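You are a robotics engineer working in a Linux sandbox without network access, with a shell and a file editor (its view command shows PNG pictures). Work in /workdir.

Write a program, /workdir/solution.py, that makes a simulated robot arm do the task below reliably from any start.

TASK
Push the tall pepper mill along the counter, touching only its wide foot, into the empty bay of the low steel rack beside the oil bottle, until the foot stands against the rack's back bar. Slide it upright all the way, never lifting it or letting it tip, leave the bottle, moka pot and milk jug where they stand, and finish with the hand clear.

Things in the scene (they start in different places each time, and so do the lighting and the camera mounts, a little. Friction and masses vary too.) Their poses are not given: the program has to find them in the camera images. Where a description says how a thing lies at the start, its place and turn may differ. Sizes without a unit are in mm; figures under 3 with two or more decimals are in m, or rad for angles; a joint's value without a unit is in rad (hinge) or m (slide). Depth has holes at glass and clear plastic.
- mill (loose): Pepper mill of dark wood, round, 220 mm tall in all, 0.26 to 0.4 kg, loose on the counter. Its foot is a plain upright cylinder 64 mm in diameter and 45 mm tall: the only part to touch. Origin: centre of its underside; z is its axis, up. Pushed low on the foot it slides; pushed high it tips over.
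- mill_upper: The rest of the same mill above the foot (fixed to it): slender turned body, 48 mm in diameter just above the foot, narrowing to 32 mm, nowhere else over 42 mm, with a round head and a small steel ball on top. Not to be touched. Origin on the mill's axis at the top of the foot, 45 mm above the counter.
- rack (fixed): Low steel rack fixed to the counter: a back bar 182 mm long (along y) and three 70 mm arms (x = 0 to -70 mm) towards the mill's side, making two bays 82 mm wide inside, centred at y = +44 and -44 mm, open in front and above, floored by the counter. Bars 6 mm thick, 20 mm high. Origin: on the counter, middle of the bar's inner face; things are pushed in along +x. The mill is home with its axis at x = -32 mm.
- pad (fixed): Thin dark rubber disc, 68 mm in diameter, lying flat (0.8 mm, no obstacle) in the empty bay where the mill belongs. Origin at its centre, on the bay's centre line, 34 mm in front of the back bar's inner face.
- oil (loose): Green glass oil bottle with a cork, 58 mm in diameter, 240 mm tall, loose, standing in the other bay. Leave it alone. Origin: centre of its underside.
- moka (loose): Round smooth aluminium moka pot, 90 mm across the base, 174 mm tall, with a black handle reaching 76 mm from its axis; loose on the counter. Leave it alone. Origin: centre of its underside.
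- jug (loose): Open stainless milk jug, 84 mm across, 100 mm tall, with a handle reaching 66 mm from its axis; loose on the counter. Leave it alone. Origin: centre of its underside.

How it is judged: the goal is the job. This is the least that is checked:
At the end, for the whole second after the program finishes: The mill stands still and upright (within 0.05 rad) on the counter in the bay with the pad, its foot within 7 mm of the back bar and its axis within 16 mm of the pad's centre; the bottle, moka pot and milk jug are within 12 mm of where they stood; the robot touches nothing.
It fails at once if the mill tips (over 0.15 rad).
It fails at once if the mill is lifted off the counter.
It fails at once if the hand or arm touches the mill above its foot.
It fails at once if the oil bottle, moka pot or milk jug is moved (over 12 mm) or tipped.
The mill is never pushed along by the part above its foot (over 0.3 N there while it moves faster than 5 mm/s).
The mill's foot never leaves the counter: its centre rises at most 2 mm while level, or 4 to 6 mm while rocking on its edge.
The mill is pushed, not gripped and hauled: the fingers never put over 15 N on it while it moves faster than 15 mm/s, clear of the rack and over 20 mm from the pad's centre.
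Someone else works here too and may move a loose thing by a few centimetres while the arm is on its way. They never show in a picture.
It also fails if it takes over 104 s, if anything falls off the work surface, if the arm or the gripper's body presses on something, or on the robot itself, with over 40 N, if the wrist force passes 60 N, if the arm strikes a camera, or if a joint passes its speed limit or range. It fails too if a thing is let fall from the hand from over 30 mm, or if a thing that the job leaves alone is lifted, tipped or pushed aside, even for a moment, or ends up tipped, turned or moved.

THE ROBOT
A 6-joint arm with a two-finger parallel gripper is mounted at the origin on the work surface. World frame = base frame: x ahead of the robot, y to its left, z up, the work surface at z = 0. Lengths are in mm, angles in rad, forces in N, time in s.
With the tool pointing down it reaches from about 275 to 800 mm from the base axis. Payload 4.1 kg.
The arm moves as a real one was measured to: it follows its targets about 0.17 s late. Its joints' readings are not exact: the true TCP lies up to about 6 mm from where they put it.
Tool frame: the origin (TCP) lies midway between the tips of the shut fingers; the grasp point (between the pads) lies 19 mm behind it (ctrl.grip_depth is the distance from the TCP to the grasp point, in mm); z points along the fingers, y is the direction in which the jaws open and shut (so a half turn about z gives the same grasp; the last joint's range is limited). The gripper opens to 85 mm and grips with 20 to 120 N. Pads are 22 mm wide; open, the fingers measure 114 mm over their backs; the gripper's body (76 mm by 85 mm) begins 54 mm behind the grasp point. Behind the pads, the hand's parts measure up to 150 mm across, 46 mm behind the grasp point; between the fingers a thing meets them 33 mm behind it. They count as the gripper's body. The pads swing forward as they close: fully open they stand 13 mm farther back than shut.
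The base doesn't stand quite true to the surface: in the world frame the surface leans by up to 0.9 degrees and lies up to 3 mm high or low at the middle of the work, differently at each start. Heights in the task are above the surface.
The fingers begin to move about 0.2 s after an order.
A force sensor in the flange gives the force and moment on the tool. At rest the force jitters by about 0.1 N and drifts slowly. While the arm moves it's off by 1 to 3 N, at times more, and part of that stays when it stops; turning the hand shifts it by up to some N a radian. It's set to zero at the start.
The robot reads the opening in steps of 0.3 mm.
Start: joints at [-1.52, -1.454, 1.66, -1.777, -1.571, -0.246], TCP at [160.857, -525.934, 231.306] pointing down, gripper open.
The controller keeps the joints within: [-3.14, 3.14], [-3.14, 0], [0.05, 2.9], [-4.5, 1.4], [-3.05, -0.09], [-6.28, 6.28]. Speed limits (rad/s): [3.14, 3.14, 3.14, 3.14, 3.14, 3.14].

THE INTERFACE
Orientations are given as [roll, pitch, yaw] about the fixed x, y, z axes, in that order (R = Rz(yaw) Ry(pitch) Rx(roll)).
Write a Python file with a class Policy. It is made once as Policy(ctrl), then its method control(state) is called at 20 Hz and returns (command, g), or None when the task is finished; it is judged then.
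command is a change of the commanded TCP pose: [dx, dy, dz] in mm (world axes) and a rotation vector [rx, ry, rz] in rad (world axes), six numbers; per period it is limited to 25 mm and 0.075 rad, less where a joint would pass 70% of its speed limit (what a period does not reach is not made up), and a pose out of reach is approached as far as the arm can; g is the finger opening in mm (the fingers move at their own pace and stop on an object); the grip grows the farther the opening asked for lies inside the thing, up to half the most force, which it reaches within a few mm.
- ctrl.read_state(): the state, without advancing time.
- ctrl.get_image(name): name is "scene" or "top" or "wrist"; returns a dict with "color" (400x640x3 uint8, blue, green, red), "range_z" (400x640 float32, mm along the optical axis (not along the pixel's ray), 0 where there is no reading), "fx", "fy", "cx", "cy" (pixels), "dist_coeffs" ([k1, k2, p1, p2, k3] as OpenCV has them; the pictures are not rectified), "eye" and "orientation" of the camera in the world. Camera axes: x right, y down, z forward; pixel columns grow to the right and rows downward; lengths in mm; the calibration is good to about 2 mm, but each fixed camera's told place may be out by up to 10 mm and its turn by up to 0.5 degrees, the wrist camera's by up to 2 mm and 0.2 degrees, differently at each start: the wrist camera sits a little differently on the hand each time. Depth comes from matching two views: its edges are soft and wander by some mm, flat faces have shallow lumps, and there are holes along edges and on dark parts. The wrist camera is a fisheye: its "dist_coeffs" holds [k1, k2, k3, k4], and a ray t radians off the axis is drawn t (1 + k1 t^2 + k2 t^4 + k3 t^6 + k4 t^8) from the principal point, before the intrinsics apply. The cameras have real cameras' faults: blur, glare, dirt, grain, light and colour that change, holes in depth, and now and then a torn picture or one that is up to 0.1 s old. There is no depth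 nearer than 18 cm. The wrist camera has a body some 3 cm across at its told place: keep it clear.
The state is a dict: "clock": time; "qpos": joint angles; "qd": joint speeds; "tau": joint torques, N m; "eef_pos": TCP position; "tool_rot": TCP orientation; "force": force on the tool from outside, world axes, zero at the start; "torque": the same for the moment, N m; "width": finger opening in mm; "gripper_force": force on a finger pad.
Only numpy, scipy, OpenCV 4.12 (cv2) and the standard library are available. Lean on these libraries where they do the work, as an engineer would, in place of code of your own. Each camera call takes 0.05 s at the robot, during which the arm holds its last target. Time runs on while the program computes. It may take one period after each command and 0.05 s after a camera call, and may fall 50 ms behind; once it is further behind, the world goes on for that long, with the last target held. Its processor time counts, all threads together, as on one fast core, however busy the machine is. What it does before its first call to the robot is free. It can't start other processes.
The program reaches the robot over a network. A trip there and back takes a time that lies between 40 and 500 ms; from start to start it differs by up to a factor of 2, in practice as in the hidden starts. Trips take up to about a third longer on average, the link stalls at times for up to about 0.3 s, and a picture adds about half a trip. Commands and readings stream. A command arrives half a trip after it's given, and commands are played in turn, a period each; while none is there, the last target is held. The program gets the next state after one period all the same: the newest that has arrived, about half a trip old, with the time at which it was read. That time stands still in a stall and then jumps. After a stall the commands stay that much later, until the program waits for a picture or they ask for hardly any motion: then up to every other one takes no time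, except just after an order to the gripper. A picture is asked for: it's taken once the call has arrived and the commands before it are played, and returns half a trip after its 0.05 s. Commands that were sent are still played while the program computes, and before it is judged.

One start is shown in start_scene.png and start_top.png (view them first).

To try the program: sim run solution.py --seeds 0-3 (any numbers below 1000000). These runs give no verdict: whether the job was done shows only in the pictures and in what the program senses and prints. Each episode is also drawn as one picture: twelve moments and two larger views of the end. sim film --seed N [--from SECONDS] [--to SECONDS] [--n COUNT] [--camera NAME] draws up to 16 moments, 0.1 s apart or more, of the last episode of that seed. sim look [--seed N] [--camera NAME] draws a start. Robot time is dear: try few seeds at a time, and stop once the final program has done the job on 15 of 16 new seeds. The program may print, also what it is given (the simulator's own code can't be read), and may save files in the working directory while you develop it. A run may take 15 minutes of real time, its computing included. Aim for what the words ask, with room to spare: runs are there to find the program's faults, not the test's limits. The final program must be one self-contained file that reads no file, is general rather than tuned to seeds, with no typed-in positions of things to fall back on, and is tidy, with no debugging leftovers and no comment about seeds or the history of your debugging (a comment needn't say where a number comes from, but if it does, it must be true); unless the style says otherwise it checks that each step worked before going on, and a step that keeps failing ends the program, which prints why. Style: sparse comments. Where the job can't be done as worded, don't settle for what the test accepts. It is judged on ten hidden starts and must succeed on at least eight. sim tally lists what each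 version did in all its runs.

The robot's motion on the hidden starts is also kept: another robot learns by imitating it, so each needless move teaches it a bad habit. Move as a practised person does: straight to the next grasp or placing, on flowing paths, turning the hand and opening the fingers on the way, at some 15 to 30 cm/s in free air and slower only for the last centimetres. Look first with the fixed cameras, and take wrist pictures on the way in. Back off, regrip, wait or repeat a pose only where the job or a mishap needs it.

View /workdir/start_scene.png

View /workdir/start_top.png

```bash
cd /workdir; ls -la; sim --help; sim run --help; nproc; python3 -c "import matplotlib; print(matplotlib.__version__)"
```

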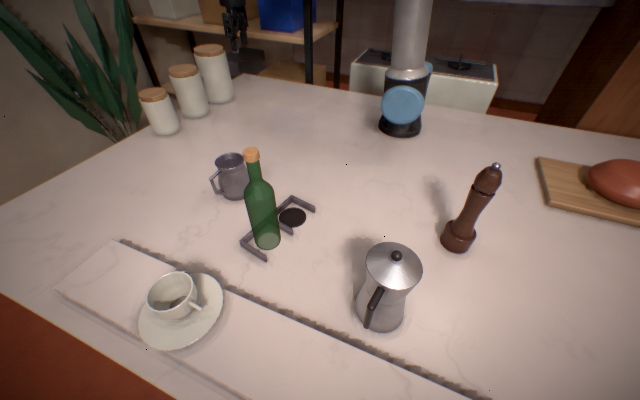

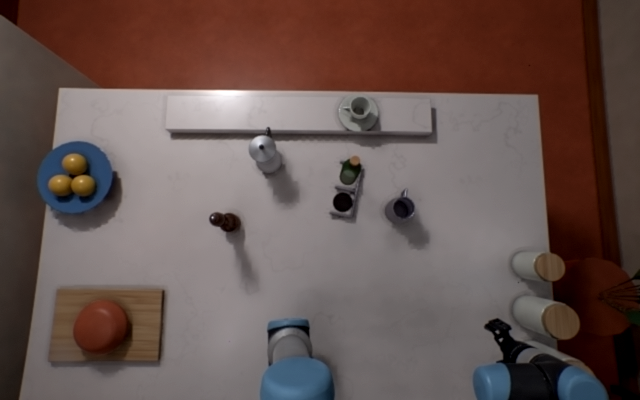

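```text
total 564
drwxr-xr-x  3 agent agent   4096 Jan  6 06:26 .
drwxr-xr-x 23 root  root    4096 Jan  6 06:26 ..
drwxr-xr-x  2 agent agent   4096 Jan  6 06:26 pics
-rw-r--r--  1 agent agent 303878 Jan  1  1970 start_scene.png
-rw-r--r--  1 agent agent 256632 Jan  1  1970 start_top.png
usage: sim [-h] {run,look,film,tally} ...

positional arguments:
  {run,look,film,tally}

options:
  -h, --help            show this help message and exit
usage: sim run [-h] [--seeds SEEDS] [--film] program

positional arguments:
  program

options:
  -h, --help     show this help message and exit
  --seeds SEEDS
  --film
4
Traceback (most recent call last):
  File "<string>", line 1, in <module>
    import matplotlib; print(matplotlib.__version__)
    ^^^^^^^^^^^^^^^^^
ModuleNotFoundError: No module named 'matplotlib'
```

```bash
cd /workdir; sim look --help; sim film --help; sim tally; for s in 1 2 3 4 5 6; do sim look --seed $s --camera top; done; ls pics; python3 -c "import numpy,scipy,cv2,sys;print(numpy.__version__,scipy.__version__,cv2.__version__,sys.version)"
```

```text
usage: sim look [-h] [--seed SEED] [--camera CAMERA]

options:
  -h, --help       show this help message and exit
  --seed SEED
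  --camera CAMERA
usage: sim film [-h] [--seed SEED] [--from START] [--to STOP] [--n N]
                [--camera CAMERA]

options:
  -h, --help       show this help message and exit
  --seed SEED
  --from START
  --to STOP
  --n N
  --camera CAMERA
no runs yet
picture: /workdir/pics/look_1.png
picture: /workdir/pics/look_2.png
picture: /workdir/pics/look_3.png
picture: /workdir/pics/look_4.png
picture: /workdir/pics/look_5.png
picture: /workdir/pics/look_6.png
look_1.png
look_2.png
look_3.png
look_4.png
look_5.png
look_6.png
2.3.5 1.16.1 4.12.0 3.13.15 (main, Aug  5 2026, 12:25:43) [GCC 15.3.0]
```

```bash
cd /workdir; python3 -c "
import cv2,numpy as np
im=[cv2.imread(f'pics/look_{i}.png') for i in range(1,7)]
print(im[0].shape)
cv2.imwrite('m.png',np.vstack([np.hstack(im[i:i+2]) for i in (0,2,4)]))"
```

View /workdir/m.png

```text
(400, 640, 3)
```

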